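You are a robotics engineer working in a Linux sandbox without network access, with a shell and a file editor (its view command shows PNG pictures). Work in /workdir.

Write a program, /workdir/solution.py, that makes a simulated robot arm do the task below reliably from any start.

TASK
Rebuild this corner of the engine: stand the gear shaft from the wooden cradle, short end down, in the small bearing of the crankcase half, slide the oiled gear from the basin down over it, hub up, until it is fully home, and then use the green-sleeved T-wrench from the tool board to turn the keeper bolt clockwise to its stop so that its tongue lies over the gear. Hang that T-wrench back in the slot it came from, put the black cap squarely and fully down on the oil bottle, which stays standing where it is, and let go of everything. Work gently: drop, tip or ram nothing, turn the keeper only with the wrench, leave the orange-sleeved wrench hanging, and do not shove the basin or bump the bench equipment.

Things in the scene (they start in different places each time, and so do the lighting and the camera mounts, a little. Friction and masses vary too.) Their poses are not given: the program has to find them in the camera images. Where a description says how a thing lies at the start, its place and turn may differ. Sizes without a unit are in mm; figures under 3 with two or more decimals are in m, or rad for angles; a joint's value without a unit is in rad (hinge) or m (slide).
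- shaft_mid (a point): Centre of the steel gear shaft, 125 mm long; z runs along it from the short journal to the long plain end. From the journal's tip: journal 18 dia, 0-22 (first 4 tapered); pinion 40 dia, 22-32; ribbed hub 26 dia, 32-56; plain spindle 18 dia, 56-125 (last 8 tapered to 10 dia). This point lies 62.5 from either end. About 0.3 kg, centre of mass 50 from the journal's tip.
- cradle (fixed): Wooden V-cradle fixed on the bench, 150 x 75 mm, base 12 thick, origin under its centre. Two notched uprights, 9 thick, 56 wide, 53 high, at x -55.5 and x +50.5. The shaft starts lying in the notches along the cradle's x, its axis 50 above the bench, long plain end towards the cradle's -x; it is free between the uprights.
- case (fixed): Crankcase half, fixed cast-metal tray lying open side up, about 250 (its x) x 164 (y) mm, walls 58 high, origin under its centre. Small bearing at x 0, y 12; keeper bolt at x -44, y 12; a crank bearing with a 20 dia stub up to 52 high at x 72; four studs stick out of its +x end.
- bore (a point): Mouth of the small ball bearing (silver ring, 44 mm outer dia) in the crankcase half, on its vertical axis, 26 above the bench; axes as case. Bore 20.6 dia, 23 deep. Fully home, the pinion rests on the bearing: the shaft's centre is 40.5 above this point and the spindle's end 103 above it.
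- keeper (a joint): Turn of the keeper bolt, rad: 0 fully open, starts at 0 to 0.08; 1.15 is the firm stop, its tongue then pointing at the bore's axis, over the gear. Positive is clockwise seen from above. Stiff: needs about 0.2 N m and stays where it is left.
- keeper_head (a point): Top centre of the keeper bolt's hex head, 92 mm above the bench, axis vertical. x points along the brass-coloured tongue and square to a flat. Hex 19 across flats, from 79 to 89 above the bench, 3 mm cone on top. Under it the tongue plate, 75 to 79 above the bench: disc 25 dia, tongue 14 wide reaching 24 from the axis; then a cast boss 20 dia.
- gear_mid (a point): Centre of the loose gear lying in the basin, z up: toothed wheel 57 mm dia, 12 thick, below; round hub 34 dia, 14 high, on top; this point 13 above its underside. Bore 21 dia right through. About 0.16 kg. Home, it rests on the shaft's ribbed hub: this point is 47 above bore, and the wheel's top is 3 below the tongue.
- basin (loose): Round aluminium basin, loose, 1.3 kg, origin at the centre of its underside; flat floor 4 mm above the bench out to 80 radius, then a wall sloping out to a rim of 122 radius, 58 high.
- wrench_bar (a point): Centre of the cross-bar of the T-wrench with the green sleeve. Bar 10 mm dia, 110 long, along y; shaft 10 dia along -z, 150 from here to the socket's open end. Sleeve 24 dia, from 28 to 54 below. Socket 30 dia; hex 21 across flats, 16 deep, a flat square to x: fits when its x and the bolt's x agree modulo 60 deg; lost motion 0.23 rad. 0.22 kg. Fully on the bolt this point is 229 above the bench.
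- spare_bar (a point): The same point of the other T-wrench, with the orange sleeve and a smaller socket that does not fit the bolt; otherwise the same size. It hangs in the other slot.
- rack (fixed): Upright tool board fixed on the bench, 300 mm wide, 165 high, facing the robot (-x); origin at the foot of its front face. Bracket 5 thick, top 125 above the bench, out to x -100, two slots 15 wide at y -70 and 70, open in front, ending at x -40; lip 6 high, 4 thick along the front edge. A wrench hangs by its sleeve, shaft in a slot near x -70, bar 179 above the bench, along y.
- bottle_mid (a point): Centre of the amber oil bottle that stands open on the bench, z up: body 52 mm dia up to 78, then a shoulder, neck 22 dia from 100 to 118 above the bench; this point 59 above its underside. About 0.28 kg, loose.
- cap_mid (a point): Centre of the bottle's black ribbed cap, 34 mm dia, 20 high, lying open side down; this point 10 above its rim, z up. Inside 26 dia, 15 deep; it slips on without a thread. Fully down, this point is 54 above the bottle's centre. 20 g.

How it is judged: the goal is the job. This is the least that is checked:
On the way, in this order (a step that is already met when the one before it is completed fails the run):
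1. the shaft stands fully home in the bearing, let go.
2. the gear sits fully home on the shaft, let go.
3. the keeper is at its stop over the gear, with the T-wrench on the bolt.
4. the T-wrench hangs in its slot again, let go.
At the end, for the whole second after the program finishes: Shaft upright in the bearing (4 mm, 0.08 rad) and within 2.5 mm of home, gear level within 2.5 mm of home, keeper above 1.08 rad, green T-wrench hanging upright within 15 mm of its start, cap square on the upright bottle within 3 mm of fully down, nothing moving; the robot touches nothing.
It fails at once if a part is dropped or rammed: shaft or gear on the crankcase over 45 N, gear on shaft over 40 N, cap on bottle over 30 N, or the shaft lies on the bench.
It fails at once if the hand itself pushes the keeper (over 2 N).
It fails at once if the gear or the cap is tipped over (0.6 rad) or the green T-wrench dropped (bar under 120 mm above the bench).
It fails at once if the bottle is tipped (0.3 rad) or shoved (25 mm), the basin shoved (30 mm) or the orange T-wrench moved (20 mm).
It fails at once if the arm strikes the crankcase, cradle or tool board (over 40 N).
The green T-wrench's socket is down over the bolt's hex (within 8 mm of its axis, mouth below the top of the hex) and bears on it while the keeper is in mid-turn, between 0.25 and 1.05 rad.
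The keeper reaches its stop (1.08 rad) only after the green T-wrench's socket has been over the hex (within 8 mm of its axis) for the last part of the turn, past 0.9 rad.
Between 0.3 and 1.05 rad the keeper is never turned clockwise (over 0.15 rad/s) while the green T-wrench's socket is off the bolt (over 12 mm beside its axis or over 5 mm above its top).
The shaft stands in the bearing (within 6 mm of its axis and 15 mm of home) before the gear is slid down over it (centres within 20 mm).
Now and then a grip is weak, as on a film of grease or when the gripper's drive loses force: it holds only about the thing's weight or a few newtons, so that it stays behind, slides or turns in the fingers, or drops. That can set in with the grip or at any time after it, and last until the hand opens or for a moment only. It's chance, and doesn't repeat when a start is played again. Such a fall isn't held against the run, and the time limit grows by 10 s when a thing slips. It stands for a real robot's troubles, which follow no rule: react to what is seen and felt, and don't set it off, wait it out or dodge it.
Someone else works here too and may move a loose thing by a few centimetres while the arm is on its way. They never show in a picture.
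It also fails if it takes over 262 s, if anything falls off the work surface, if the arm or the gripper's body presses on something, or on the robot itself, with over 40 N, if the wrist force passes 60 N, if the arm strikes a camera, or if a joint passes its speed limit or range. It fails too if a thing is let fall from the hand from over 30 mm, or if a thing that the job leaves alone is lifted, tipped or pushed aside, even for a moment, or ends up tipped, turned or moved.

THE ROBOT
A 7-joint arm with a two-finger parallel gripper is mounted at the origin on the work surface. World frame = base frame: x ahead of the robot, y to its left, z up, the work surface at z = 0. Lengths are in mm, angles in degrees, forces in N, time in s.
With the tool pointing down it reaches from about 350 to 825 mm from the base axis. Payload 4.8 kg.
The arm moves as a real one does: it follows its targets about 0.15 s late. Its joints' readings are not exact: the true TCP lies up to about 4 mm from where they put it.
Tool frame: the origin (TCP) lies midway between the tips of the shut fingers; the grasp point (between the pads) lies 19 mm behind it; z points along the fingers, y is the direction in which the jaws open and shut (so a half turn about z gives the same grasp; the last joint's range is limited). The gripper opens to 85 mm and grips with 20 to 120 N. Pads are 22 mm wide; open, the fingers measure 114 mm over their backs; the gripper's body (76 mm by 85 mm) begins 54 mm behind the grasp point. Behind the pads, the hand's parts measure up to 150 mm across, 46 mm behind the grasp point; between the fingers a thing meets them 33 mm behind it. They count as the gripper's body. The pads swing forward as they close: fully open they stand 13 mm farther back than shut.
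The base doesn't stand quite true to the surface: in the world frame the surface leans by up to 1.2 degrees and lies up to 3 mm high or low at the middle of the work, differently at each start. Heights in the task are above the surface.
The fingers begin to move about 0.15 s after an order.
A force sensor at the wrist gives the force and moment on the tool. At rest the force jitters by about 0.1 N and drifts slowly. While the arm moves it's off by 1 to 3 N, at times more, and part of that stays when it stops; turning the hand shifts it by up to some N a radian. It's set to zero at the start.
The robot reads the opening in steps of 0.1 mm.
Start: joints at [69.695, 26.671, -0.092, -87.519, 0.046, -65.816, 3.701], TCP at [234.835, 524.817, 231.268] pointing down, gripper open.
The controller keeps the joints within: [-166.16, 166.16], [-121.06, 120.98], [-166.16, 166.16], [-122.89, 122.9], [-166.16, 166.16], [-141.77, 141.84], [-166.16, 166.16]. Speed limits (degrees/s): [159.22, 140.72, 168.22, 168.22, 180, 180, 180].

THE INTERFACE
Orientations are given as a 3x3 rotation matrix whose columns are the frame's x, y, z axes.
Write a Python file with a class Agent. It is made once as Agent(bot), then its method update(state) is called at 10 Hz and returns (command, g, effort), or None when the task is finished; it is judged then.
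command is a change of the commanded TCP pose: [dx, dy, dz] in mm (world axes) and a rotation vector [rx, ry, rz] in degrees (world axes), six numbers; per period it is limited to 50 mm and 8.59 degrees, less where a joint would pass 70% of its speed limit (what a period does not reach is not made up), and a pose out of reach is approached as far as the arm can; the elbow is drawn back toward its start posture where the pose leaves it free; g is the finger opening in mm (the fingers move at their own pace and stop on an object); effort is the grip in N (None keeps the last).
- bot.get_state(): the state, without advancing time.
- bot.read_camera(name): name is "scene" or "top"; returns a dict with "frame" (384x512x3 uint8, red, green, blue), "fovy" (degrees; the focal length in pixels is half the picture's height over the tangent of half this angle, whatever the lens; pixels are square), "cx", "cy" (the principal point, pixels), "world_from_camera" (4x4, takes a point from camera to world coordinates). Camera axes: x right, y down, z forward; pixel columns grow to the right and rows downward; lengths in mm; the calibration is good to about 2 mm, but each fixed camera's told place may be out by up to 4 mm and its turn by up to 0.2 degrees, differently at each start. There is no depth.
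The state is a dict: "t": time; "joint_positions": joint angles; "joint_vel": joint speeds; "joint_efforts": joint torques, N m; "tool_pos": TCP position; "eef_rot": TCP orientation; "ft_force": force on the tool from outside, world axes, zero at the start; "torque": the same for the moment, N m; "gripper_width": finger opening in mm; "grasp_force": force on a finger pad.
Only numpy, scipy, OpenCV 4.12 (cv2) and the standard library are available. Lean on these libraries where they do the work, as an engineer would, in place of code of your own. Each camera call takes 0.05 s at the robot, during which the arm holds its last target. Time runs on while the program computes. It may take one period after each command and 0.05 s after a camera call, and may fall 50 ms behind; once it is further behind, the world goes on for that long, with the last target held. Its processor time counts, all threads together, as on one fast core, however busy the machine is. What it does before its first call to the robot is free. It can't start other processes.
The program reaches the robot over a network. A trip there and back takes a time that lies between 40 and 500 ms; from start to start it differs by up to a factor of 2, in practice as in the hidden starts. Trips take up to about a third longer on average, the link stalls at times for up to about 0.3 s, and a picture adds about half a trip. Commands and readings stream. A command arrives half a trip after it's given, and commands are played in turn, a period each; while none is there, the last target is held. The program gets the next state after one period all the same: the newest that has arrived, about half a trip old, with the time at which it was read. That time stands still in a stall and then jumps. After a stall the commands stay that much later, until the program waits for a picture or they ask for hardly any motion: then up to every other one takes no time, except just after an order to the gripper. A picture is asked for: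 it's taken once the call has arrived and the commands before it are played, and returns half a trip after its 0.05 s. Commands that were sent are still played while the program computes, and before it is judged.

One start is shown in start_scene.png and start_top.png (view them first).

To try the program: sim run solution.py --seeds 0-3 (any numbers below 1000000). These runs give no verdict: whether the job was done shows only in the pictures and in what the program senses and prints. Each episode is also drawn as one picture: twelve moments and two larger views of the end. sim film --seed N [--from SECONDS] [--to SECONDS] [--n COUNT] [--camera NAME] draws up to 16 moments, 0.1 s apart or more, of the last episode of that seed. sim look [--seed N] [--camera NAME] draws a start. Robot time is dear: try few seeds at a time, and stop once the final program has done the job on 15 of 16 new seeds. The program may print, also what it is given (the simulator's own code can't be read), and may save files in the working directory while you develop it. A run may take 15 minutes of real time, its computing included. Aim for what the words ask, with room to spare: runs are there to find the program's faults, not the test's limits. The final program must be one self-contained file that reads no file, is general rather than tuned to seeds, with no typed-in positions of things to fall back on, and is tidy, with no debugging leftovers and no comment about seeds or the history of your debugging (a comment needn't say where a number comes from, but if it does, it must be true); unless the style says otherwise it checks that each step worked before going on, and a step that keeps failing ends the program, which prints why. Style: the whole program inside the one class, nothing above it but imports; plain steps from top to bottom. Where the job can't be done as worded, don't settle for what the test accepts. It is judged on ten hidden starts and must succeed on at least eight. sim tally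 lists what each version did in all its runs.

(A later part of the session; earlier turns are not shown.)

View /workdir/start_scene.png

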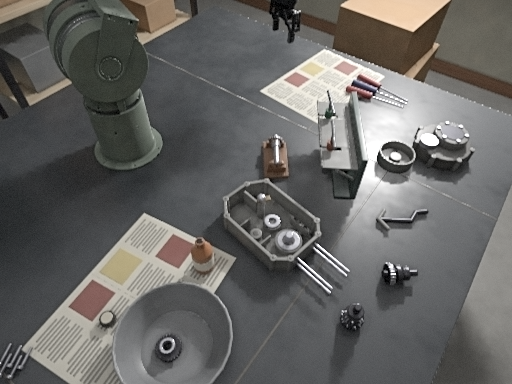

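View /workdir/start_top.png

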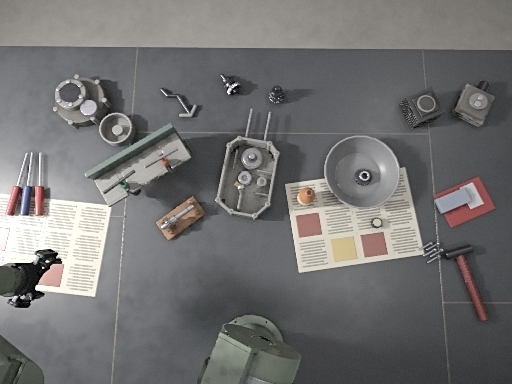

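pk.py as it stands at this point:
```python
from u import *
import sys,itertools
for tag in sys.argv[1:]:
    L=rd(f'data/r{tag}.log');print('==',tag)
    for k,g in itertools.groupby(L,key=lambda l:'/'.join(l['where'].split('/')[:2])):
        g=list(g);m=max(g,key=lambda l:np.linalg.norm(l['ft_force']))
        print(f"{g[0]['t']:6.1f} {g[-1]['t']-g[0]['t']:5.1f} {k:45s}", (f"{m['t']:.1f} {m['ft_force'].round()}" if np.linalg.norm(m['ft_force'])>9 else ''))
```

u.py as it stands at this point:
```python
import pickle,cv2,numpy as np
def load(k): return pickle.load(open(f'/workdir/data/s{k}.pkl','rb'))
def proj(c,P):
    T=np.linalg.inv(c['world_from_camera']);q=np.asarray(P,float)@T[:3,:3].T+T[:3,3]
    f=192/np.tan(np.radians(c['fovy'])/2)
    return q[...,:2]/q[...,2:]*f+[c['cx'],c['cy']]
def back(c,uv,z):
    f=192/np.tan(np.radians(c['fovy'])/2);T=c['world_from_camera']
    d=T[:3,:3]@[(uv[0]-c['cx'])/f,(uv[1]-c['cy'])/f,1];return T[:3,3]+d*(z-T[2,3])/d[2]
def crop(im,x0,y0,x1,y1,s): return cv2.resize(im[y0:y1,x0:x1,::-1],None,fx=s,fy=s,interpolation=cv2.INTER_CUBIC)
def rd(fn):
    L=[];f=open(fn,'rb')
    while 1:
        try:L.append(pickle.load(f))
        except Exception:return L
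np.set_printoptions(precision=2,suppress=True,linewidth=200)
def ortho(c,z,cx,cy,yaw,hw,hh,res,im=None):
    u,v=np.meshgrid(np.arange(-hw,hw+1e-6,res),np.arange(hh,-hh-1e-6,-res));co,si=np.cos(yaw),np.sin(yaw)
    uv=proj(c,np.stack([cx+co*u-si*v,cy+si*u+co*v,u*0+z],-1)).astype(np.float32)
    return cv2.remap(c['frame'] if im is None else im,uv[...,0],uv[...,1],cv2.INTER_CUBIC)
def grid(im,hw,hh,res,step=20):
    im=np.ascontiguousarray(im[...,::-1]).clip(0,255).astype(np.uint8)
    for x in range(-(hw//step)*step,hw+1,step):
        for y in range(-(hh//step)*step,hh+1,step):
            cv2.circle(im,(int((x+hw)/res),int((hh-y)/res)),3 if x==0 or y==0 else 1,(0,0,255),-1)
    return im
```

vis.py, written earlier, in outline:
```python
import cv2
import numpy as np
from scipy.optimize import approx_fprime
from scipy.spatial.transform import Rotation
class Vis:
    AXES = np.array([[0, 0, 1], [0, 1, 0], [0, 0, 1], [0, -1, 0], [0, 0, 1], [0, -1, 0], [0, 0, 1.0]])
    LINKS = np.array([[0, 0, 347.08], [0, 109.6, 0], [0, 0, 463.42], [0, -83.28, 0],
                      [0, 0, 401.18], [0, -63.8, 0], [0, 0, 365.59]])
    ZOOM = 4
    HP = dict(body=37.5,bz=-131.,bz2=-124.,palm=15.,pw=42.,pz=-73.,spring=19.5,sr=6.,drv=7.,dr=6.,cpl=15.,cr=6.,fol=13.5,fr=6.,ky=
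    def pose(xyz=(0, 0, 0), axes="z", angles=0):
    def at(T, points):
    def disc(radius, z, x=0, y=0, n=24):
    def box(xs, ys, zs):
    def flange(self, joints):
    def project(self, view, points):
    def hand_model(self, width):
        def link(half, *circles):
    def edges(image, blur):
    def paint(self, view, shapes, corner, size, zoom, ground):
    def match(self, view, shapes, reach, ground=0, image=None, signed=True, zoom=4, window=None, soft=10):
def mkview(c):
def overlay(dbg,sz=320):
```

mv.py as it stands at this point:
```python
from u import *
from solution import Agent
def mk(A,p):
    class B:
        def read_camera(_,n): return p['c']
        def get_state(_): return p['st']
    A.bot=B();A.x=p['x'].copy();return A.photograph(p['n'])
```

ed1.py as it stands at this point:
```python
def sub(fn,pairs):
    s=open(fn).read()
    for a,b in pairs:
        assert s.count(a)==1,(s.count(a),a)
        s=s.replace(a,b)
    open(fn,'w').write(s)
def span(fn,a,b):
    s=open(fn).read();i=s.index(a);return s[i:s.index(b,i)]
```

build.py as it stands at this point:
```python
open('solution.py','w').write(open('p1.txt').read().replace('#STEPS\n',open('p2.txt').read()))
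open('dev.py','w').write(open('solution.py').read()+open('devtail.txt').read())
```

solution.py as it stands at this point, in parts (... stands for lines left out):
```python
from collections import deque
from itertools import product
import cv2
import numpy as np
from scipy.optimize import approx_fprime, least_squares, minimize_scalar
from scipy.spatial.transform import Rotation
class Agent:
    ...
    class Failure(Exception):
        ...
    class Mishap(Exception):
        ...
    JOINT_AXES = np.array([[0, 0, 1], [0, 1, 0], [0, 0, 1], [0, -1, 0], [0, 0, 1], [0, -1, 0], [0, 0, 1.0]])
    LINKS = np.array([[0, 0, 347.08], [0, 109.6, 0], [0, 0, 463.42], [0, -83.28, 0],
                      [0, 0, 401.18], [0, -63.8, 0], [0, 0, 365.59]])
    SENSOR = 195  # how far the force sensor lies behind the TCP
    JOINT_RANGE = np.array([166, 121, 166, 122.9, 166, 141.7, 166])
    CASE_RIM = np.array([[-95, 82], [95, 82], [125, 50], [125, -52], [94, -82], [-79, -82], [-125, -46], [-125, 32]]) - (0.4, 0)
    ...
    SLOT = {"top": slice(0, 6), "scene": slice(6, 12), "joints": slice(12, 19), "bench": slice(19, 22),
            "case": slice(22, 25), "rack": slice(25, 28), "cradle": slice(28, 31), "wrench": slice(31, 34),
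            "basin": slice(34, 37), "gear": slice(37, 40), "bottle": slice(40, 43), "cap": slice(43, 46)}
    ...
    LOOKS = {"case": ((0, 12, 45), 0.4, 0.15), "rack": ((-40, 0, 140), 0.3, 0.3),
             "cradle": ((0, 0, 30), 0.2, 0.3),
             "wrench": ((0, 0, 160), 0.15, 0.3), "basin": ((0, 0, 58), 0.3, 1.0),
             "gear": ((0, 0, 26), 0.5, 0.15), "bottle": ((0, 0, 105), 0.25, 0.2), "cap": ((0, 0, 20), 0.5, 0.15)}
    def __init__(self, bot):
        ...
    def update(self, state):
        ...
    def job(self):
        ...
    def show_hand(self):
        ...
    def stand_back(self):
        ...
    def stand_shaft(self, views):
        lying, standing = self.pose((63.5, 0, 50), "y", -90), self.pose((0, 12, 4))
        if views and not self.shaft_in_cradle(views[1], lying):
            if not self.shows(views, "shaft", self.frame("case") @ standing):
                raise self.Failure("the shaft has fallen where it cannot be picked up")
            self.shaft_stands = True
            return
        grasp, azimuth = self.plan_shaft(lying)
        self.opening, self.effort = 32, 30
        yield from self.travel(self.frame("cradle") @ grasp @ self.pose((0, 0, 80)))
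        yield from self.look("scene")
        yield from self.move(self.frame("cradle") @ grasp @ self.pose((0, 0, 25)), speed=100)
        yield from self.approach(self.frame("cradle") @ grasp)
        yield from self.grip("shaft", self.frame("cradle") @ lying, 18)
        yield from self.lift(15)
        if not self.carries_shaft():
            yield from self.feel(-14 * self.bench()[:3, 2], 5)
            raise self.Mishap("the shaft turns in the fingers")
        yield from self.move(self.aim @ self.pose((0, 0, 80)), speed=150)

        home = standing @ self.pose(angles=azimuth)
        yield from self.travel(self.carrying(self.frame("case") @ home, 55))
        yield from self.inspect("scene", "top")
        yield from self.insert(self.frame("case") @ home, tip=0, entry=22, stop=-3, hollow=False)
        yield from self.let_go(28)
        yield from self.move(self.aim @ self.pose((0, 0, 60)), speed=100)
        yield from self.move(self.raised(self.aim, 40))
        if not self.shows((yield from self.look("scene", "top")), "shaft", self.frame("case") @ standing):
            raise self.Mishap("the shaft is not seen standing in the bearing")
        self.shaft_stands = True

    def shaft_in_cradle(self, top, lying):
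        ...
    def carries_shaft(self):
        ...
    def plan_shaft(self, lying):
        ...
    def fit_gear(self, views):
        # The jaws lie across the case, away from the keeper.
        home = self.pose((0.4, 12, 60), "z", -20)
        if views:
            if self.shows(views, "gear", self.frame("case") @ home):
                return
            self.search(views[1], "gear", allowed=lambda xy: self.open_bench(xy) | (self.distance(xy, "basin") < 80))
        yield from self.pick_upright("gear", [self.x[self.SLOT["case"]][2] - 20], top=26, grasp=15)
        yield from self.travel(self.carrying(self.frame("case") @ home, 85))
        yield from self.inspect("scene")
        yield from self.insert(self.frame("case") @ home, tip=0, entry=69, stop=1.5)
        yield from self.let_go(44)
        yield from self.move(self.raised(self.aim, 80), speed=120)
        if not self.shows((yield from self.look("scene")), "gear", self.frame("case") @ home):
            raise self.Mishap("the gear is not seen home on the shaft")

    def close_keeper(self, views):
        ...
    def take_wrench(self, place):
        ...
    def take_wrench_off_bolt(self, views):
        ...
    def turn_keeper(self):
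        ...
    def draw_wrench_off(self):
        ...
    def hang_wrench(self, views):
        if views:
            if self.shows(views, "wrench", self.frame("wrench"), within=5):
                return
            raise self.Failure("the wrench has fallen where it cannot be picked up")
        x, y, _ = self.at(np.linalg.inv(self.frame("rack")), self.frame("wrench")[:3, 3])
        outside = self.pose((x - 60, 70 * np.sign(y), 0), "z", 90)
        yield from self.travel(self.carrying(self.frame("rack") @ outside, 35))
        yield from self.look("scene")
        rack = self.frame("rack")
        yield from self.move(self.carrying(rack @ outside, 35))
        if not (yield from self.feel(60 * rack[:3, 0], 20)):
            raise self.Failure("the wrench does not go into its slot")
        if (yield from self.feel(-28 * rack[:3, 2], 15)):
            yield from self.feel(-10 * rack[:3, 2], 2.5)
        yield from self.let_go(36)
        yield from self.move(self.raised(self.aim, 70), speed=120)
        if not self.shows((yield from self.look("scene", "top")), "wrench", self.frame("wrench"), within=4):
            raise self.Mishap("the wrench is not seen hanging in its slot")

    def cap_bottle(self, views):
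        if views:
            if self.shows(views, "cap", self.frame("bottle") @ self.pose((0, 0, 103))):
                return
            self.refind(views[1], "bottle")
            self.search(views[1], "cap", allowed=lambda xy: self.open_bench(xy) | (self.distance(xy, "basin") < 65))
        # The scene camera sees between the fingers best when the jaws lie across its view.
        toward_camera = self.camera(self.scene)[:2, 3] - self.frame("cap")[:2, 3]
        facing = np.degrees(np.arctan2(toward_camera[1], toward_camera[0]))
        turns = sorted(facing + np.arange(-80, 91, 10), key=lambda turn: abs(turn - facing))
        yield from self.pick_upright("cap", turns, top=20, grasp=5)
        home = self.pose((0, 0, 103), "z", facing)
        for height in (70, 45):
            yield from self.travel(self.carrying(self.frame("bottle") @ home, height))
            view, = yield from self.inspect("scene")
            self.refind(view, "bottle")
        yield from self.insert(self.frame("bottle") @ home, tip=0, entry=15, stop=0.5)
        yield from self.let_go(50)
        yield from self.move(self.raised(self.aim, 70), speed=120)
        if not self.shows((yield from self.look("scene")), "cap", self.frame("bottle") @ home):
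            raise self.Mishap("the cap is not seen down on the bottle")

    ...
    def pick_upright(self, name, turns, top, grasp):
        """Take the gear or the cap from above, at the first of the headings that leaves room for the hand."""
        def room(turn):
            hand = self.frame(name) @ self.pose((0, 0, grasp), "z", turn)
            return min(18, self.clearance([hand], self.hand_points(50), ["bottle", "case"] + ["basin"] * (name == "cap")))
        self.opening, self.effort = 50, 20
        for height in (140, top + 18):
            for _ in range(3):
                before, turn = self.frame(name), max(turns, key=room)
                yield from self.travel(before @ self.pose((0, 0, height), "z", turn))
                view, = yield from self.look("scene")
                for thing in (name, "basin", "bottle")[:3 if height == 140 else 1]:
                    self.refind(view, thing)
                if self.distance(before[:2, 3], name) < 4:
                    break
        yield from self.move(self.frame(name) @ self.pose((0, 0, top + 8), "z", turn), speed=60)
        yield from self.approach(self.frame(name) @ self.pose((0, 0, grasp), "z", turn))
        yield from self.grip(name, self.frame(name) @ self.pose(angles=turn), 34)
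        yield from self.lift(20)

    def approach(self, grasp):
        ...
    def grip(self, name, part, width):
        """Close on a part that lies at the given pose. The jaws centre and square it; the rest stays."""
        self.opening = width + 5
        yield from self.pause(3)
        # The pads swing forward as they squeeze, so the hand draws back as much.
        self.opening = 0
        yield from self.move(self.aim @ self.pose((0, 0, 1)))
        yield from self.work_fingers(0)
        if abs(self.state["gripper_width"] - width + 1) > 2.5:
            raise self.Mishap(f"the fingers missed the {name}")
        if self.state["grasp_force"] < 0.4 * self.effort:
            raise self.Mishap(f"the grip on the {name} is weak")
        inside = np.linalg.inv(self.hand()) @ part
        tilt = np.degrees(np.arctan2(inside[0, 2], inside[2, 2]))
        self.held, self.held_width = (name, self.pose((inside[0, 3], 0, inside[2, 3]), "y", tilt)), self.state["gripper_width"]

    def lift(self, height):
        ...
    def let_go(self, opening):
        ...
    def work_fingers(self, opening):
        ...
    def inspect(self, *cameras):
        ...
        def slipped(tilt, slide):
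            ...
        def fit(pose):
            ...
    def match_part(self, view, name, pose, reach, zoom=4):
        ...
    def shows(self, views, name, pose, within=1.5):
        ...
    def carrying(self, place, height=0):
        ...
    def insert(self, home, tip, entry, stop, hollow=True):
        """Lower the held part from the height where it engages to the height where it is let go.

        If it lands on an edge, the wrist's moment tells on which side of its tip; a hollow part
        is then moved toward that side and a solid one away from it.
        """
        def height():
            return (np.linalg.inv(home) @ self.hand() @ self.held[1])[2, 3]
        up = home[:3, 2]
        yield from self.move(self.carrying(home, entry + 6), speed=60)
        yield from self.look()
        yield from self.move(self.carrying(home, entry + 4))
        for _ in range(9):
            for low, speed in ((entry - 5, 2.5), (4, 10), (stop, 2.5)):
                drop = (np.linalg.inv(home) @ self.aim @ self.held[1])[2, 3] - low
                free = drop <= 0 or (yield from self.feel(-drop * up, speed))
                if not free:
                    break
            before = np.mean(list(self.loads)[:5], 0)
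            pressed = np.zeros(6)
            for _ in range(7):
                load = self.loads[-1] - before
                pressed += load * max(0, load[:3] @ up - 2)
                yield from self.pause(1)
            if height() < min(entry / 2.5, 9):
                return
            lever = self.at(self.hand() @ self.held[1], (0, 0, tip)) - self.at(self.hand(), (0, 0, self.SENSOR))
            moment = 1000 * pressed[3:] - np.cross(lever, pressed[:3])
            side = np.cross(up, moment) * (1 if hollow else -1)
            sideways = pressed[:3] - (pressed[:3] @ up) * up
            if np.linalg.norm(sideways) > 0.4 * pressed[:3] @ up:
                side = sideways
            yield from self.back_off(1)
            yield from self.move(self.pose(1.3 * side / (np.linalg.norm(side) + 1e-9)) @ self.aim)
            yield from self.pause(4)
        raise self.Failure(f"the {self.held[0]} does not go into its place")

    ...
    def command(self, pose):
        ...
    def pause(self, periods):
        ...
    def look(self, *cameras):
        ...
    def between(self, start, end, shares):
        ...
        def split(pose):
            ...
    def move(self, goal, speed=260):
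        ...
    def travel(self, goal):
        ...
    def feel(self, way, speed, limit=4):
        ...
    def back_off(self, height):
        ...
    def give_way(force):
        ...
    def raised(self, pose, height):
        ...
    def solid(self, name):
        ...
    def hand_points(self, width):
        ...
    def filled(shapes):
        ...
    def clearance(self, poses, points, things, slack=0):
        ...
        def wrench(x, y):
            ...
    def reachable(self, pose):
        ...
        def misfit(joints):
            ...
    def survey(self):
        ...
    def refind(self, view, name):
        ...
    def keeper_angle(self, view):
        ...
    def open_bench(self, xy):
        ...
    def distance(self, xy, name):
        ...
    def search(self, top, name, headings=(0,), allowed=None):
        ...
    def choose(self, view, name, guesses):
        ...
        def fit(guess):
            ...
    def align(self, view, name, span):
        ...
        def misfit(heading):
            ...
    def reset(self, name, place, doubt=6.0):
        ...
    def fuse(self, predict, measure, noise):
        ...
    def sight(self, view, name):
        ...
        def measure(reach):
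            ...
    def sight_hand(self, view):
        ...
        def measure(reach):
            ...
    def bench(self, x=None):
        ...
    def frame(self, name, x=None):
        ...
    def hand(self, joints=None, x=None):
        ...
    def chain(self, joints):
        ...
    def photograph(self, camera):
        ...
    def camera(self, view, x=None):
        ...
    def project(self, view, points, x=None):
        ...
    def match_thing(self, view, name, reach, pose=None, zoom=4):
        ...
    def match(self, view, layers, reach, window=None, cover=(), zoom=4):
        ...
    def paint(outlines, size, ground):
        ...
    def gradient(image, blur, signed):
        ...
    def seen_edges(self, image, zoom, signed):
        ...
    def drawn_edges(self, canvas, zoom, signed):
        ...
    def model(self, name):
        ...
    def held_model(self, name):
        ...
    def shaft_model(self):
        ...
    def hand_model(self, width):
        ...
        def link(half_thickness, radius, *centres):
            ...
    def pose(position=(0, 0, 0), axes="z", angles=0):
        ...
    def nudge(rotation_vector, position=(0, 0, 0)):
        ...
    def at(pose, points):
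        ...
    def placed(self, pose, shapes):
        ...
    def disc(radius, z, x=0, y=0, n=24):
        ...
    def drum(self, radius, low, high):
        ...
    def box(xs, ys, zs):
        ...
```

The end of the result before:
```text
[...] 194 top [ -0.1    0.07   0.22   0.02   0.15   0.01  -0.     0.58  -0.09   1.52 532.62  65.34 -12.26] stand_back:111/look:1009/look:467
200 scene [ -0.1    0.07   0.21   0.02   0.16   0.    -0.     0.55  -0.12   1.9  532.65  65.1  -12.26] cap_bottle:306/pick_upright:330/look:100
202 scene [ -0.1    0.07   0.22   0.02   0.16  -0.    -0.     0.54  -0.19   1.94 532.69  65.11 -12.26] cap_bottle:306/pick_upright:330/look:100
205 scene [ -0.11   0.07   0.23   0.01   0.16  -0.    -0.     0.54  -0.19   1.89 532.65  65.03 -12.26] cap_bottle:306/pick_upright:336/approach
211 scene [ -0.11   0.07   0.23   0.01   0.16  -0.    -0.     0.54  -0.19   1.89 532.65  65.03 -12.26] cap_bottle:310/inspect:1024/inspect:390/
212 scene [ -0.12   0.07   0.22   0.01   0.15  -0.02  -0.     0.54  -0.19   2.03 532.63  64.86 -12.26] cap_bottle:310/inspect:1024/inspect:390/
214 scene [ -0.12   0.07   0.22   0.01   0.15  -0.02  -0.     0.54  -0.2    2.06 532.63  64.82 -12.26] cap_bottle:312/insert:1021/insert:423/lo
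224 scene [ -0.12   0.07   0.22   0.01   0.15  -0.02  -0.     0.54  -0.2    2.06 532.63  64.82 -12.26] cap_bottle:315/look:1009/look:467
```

```bash
cd /workdir && sim tally | tail -3; python3 pk.py 32819 | grep '\['; python3 - <<'E'
from u import *
from vis import sheet
ims=[np.ascontiguousarray(load(k)['scene'][0]['frame'][...,::-1]) for k in range(0,12)]
sheet(ims,'pics/a.png',4)
E
```

View /workdir/pics/a.png

```text
version 14, dev.py: 4 runs, on seeds 0,14,20-21; peak wrist force 37 N, highest fall 1 mm, largest shift of a thing to be left alone 8 mm
version 15, dev2.py: 4 runs, on seeds 0,14,20-21; peak wrist force 39 N, highest fall 5 mm, largest shift of a thing to be left alone 7 mm
The program as it stands hasn't run.
  11.3   1.0 stand_shaft:126/grip:1018                     12.3 [-22. -36.  21.]
  12.4   0.7 stand_shaft:127/lift:364                      12.9 [-11. -13.  23.]
  86.7   9.9 close_keeper:214/insert:1021                  96.6 [-1.  0. 12.]
  96.7  14.5 close_keeper:215/turn_keeper:256              99.3 [ 2.  2. 30.]
 111.8   0.2 close_keeper:216/draw_wrench_off:265          112.0 [ 1. -0. 14.]
 112.1   0.3 close_keeper:216/draw_wrench_off:267          112.4 [ 3. -0. 33.]
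 112.5   2.3 close_keeper:216/draw_wrench_off:269          113.2 [  3.  -2. -27.]
 131.9   0.3 hang_wrench:291/let_go:370                    132.2 [-5. -1. 12.]
```

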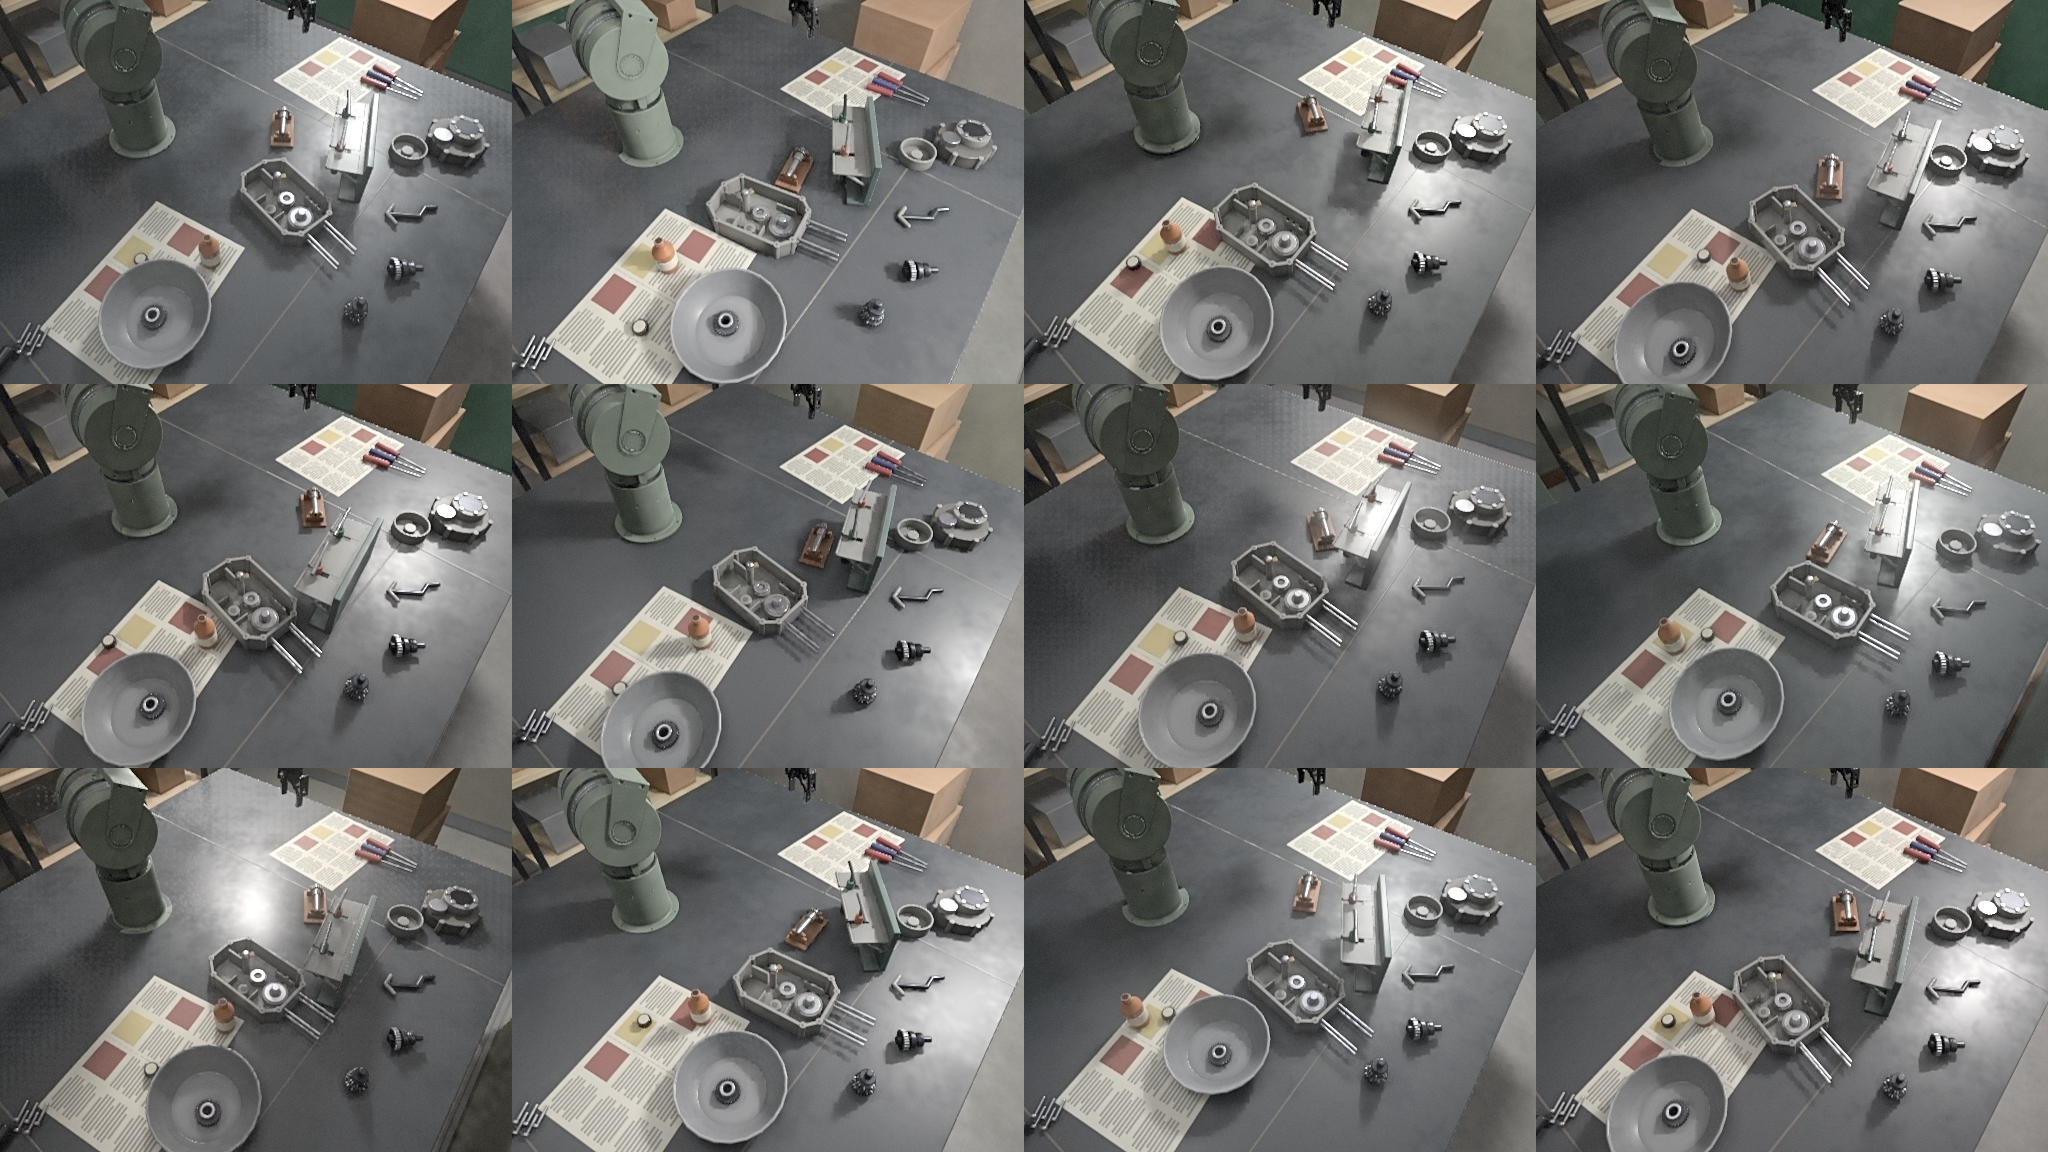

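```bash
cd /workdir && cat > t20.py <<'E'
from mv import *
from vis import sheet
A=Agent(None);ims=[]
for tag in (29365,29037,29107,32819):
    P=rd(f'data/r{tag}.pics');A.x=P[-1]['x'];v=mk(A,P[1]);A.x=P[-1]['x']
    for nm,pt in (('rack',(-70,70,160)),('rack',(-70,-70,160)),('bottle',(0,0,60))):
        u,w=A.project(v,A.at(A.frame(nm),pt));Z=5;M=np.array([[Z,0,160-Z*u],[0,Z,160-Z*w]])
        for p in (P[1],P[-1]):
            im=cv2.warpAffine(p['c']['frame'][...,::-1],M,(320,320),flags=cv2.INTER_CUBIC);cv2.drawMarker(im,(160,160),(255,0,0),0,320,1);ims.append(im)
    A.x=P[-1]['x'];print(tag,A.at(np.linalg.inv(A.frame('rack')),A.frame('wrench')[:3,3]).round(1),(A.x[33]-A.x[27]).round(1))
    L=rd(f'data/r{tag}.log');l=[l for l in L if 'hang' in l['where'] and 'let_go' in l['where']][0];print('   let go',A.at(np.linalg.inv(A.frame('rack')),l['hand'][:3,3]).round(1),l['ft_force']-l['rest'][:3])
sheet(ims,'pics/a.png',6)
E
python3 t20.py
```

View /workdir/pics/a.png

```text
29365 [-74.2 -70.3   0. ] 97.5
   let go [-74.  -69.7 158.5] [-2.21  0.38  8.14]
29037 [-69.6  68.1   0. ] 96.7
   let go [-69.5  70.6 156. ] [ 0.24 -0.1  -0.29]
29107 [-68.8  69.8  -0. ] 87.1
   let go [-69.2  70.3 173.8] [-2.41  1.61 18.05]
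32819 [-70.4  69.    0. ] 91.5
   let go [-70.7  69.9 156.7] [-1.02 -0.16  6.5 ]
```

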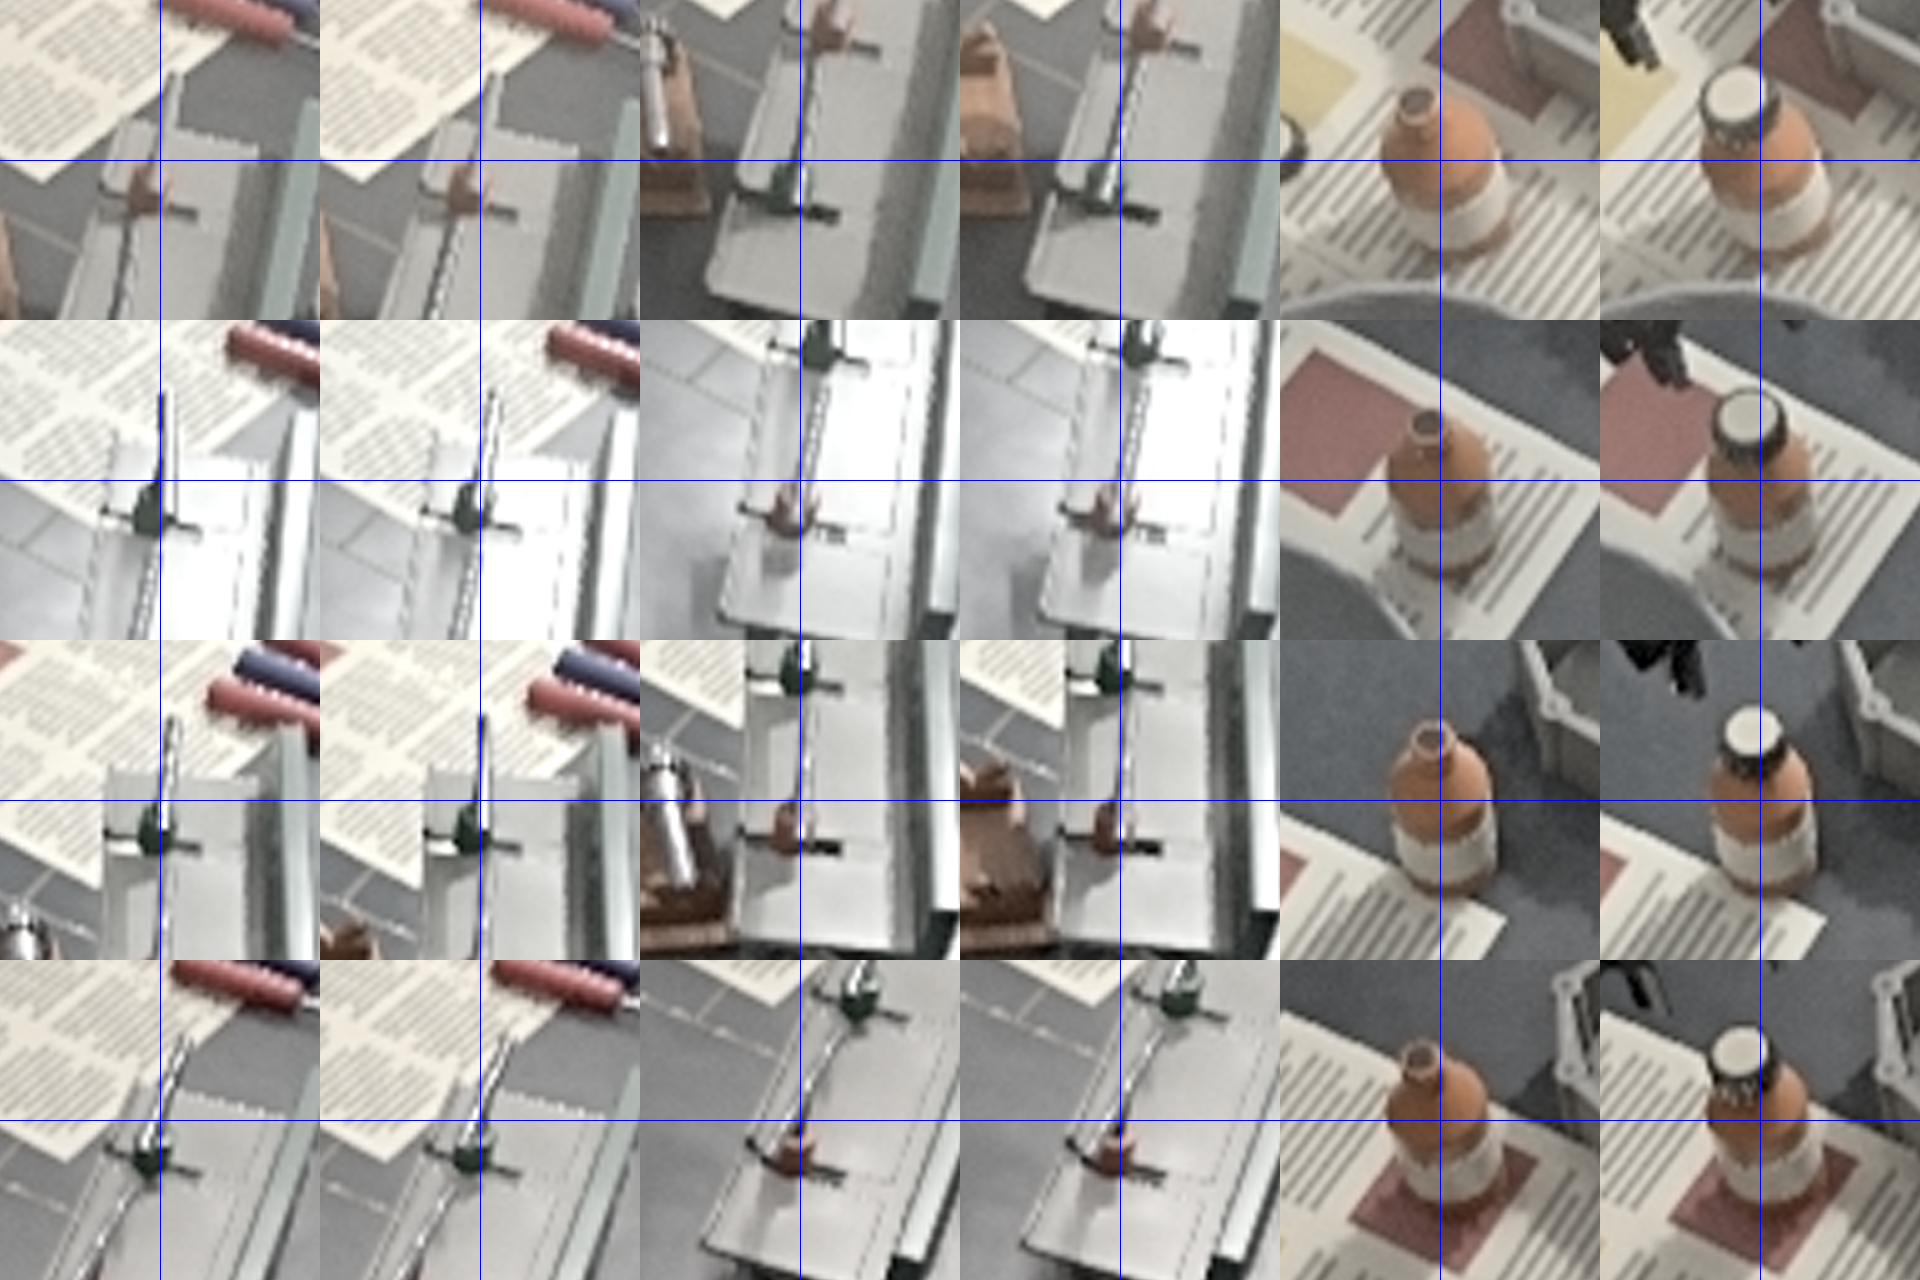

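```bash
cd /workdir && cat > ed4.py <<'E'
from ed1 import *
f='p2.txt'
sub(f,[
("self.opening, self.effort = 32, 30","self.opening, self.effort = 32, 20"),
('''        yield from self.lift(15)
''','''        # Out of the notches, the shaft takes a firmer grip so as not to droop.
        yield from self.back_off(0.5)
        self.effort = 30
        yield from self.lift(12)
'''),
("entry=22, stop=-3,","entry=22, stop=1,"),
("entry=69, stop=1.5)","entry=69, stop=2.5)"),
("entry=15, stop=0.5)","entry=15, stop=1.5)"),
("(entry - 5, 2.5), (4, 10), (stop, 2.5)","(entry - 5, 2.5), (6, 10), (stop, 2.5)"),
('''        x, y, _ = self.at(np.linalg.inv(self.frame("rack")), self.frame("wrench")[:3, 3])
        outside = self.pose((x - 60, 70 * np.sign(y), 0), "z", 90)
''','''        outside = np.linalg.inv(self.frame("rack")) @ self.frame("wrench")
        outside[:2, 3] = outside[0, 3] - 60, 70 * np.sign(outside[1, 3])
'''),
('''        for height in (70, 45):
            yield from self.travel(self.carrying(self.frame("bottle") @ home, height))
            view, = yield from self.inspect("scene")
            self.refind(view, "bottle")
''','''        sightings = 0
        for height in (90, 65, 45):
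            yield from self.travel(self.carrying(self.frame("bottle") @ home, height))
            view, = yield from self.inspect("scene")
            sightings += self.refind(view, "bottle")
        if not sightings:
            raise self.Failure("the bottle is not to be seen")
'''),
('''        self.opening, self.effort = 50, 20
''','''        self.opening, self.effort = 50, 20
        view = self.photograph("top")
        for thing in (name, "basin", "bottle"):
            self.refind(view, thing)
'''),
("< 0.4 * self.effort","< 0.6 * self.effort"),
])
E
python3 ed4.py; python3 build.py
cat > t21.py <<'E'
from mv import *
A=Agent(None);rng=np.random.default_rng(0)
for tag in (29365,29037,29107,32819,28429,26048):
    P=rd(f'data/r{tag}.pics')
    S=[p for p in P if p['n']=='top' and p['where'].startswith('stand_shaft')][-1:]+[p for p in P if p['n']=='top' and p['where'].startswith('hang')][-1:]+[p for p in P if p['where'].startswith('cap') and 'inspect' in p['where']][-2:]
    for p in S:
        o=[]
        for name in (['bottle'] if p['n']=='scene' else ['gear' if 'stand' in p['where'] else 'cap','basin','bottle']):
            v=mk(A,p);A.x=P[-1]['x'].copy();true=A.x[A.SLOT[name]].copy();a=rng.uniform(0,7);A.x[A.SLOT[name]][:2]+=35*np.array([np.cos(a),np.sin(a)])
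            A.cov=np.eye(46)*1e-4;sc=A.match_thing(v,name,36,zoom=2)[1]
            import io,contextlib
            with contextlib.redirect_stdout(io.StringIO()): ok=A.refind(v,name)
            o.append(f'{name} {sc:.2f} {ok} {(A.x[A.SLOT[name]]-true)[:2].round(1)}'.ljust(36))
        print(tag,p['n'].ljust(5),p['where'][:5],*o)
E
python3 t21.py
```

```text
29365 top   stand gear 0.82 True [-0.2  0. ]           basin 0.73 True [ 1.4 -1.5]          bottle 0.42 True [ 1.4 -0.3]        
29365 top   hang_ cap 0.64 True [-0.9  0.1]            basin 0.75 True [ 1.4 -1.4]          bottle 0.43 True [ 1.3 -0.5]        
29365 scene cap_b bottle 0.40 True [-0.  -0.1]        
29365 scene cap_b bottle 0.32 True [-0.5  0.1]        
29037 top   stand gear 0.80 True [-0.5  0.6]           basin 0.62 True [ 0.7 -0.5]          bottle 0.39 True [ 1.1 -0.6]        
29037 top   hang_ cap 0.73 True [-2.2 -3.7]            basin 0.52 True [ 0.7 -0.3]          bottle 0.45 True [ 0.8 -0.5]        
29037 scene cap_b bottle 0.39 True [-0.3 -0. ]        
29037 scene cap_b bottle 0.36 True [-0.3  0. ]        
29107 top   stand gear 0.81 True [-2.9 -3. ]           basin 0.71 True [ 2.4 -2.5]          bottle 0.50 True [0.8 0.5]          
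29107 top   hang_ cap 0.62 True [-0.7  0.2]            basin 0.59 True [ 2.9 -3.1]          bottle 0.52 True [0.8 0.3]          
29107 scene cap_b bottle 0.39 True [ 0. -0.]          
29107 scene cap_b bottle 0.38 True [-0.5  0.2]        
32819 top   stand gear 0.80 True [0.3 0.2]             basin 0.70 True [ 1.3 -1.4]          bottle 0.47 True [ 0.8 -0.7]        
32819 top   hang_ cap 0.60 True [-0.7  0.6]            basin 0.66 True [ 2.  -1.7]          bottle 0.48 True [ 0.9 -2.1]        
32819 scene cap_b bottle 0.31 True [-0.1  0.2]        
32819 scene cap_b bottle 0.37 True [-0.4  0.3]        
28429 top   stand gear 0.78 True [-0.2 -0.2]           basin 0.73 True [ 1.6 -2.3]          bottle 0.41 True [ 0.6 -0.2]        
28429 top   hang_ cap 0.77 True [0.1 0.3]              basin 0.64 True [ 1.5 -2.1]          bottle 0.42 True [ 0.7 -0.2]        
28429 scene cap_b bottle 0.45 True [-0.1  0. ]        
28429 scene cap_b bottle 0.39 True [-0.2  0.2]        
26048 top   stand gear 0.81 True [0.1 0.3]             basin 0.74 True [ 1.6 -1.1]          bottle 0.42 True [ 0.3 -0.3]        
26048 top   hang_ cap 0.58 True [-0.2  0. ]            basin 0.69 True [ 1.5 -1.1]          bottle 0.44 True [ 0.3 -0.5]        
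26048 scene cap_b bottle 0.35 True [ 0.1 -0. ]        
26048 scene cap_b bottle 0.32 True [-0.5  0.5]
```

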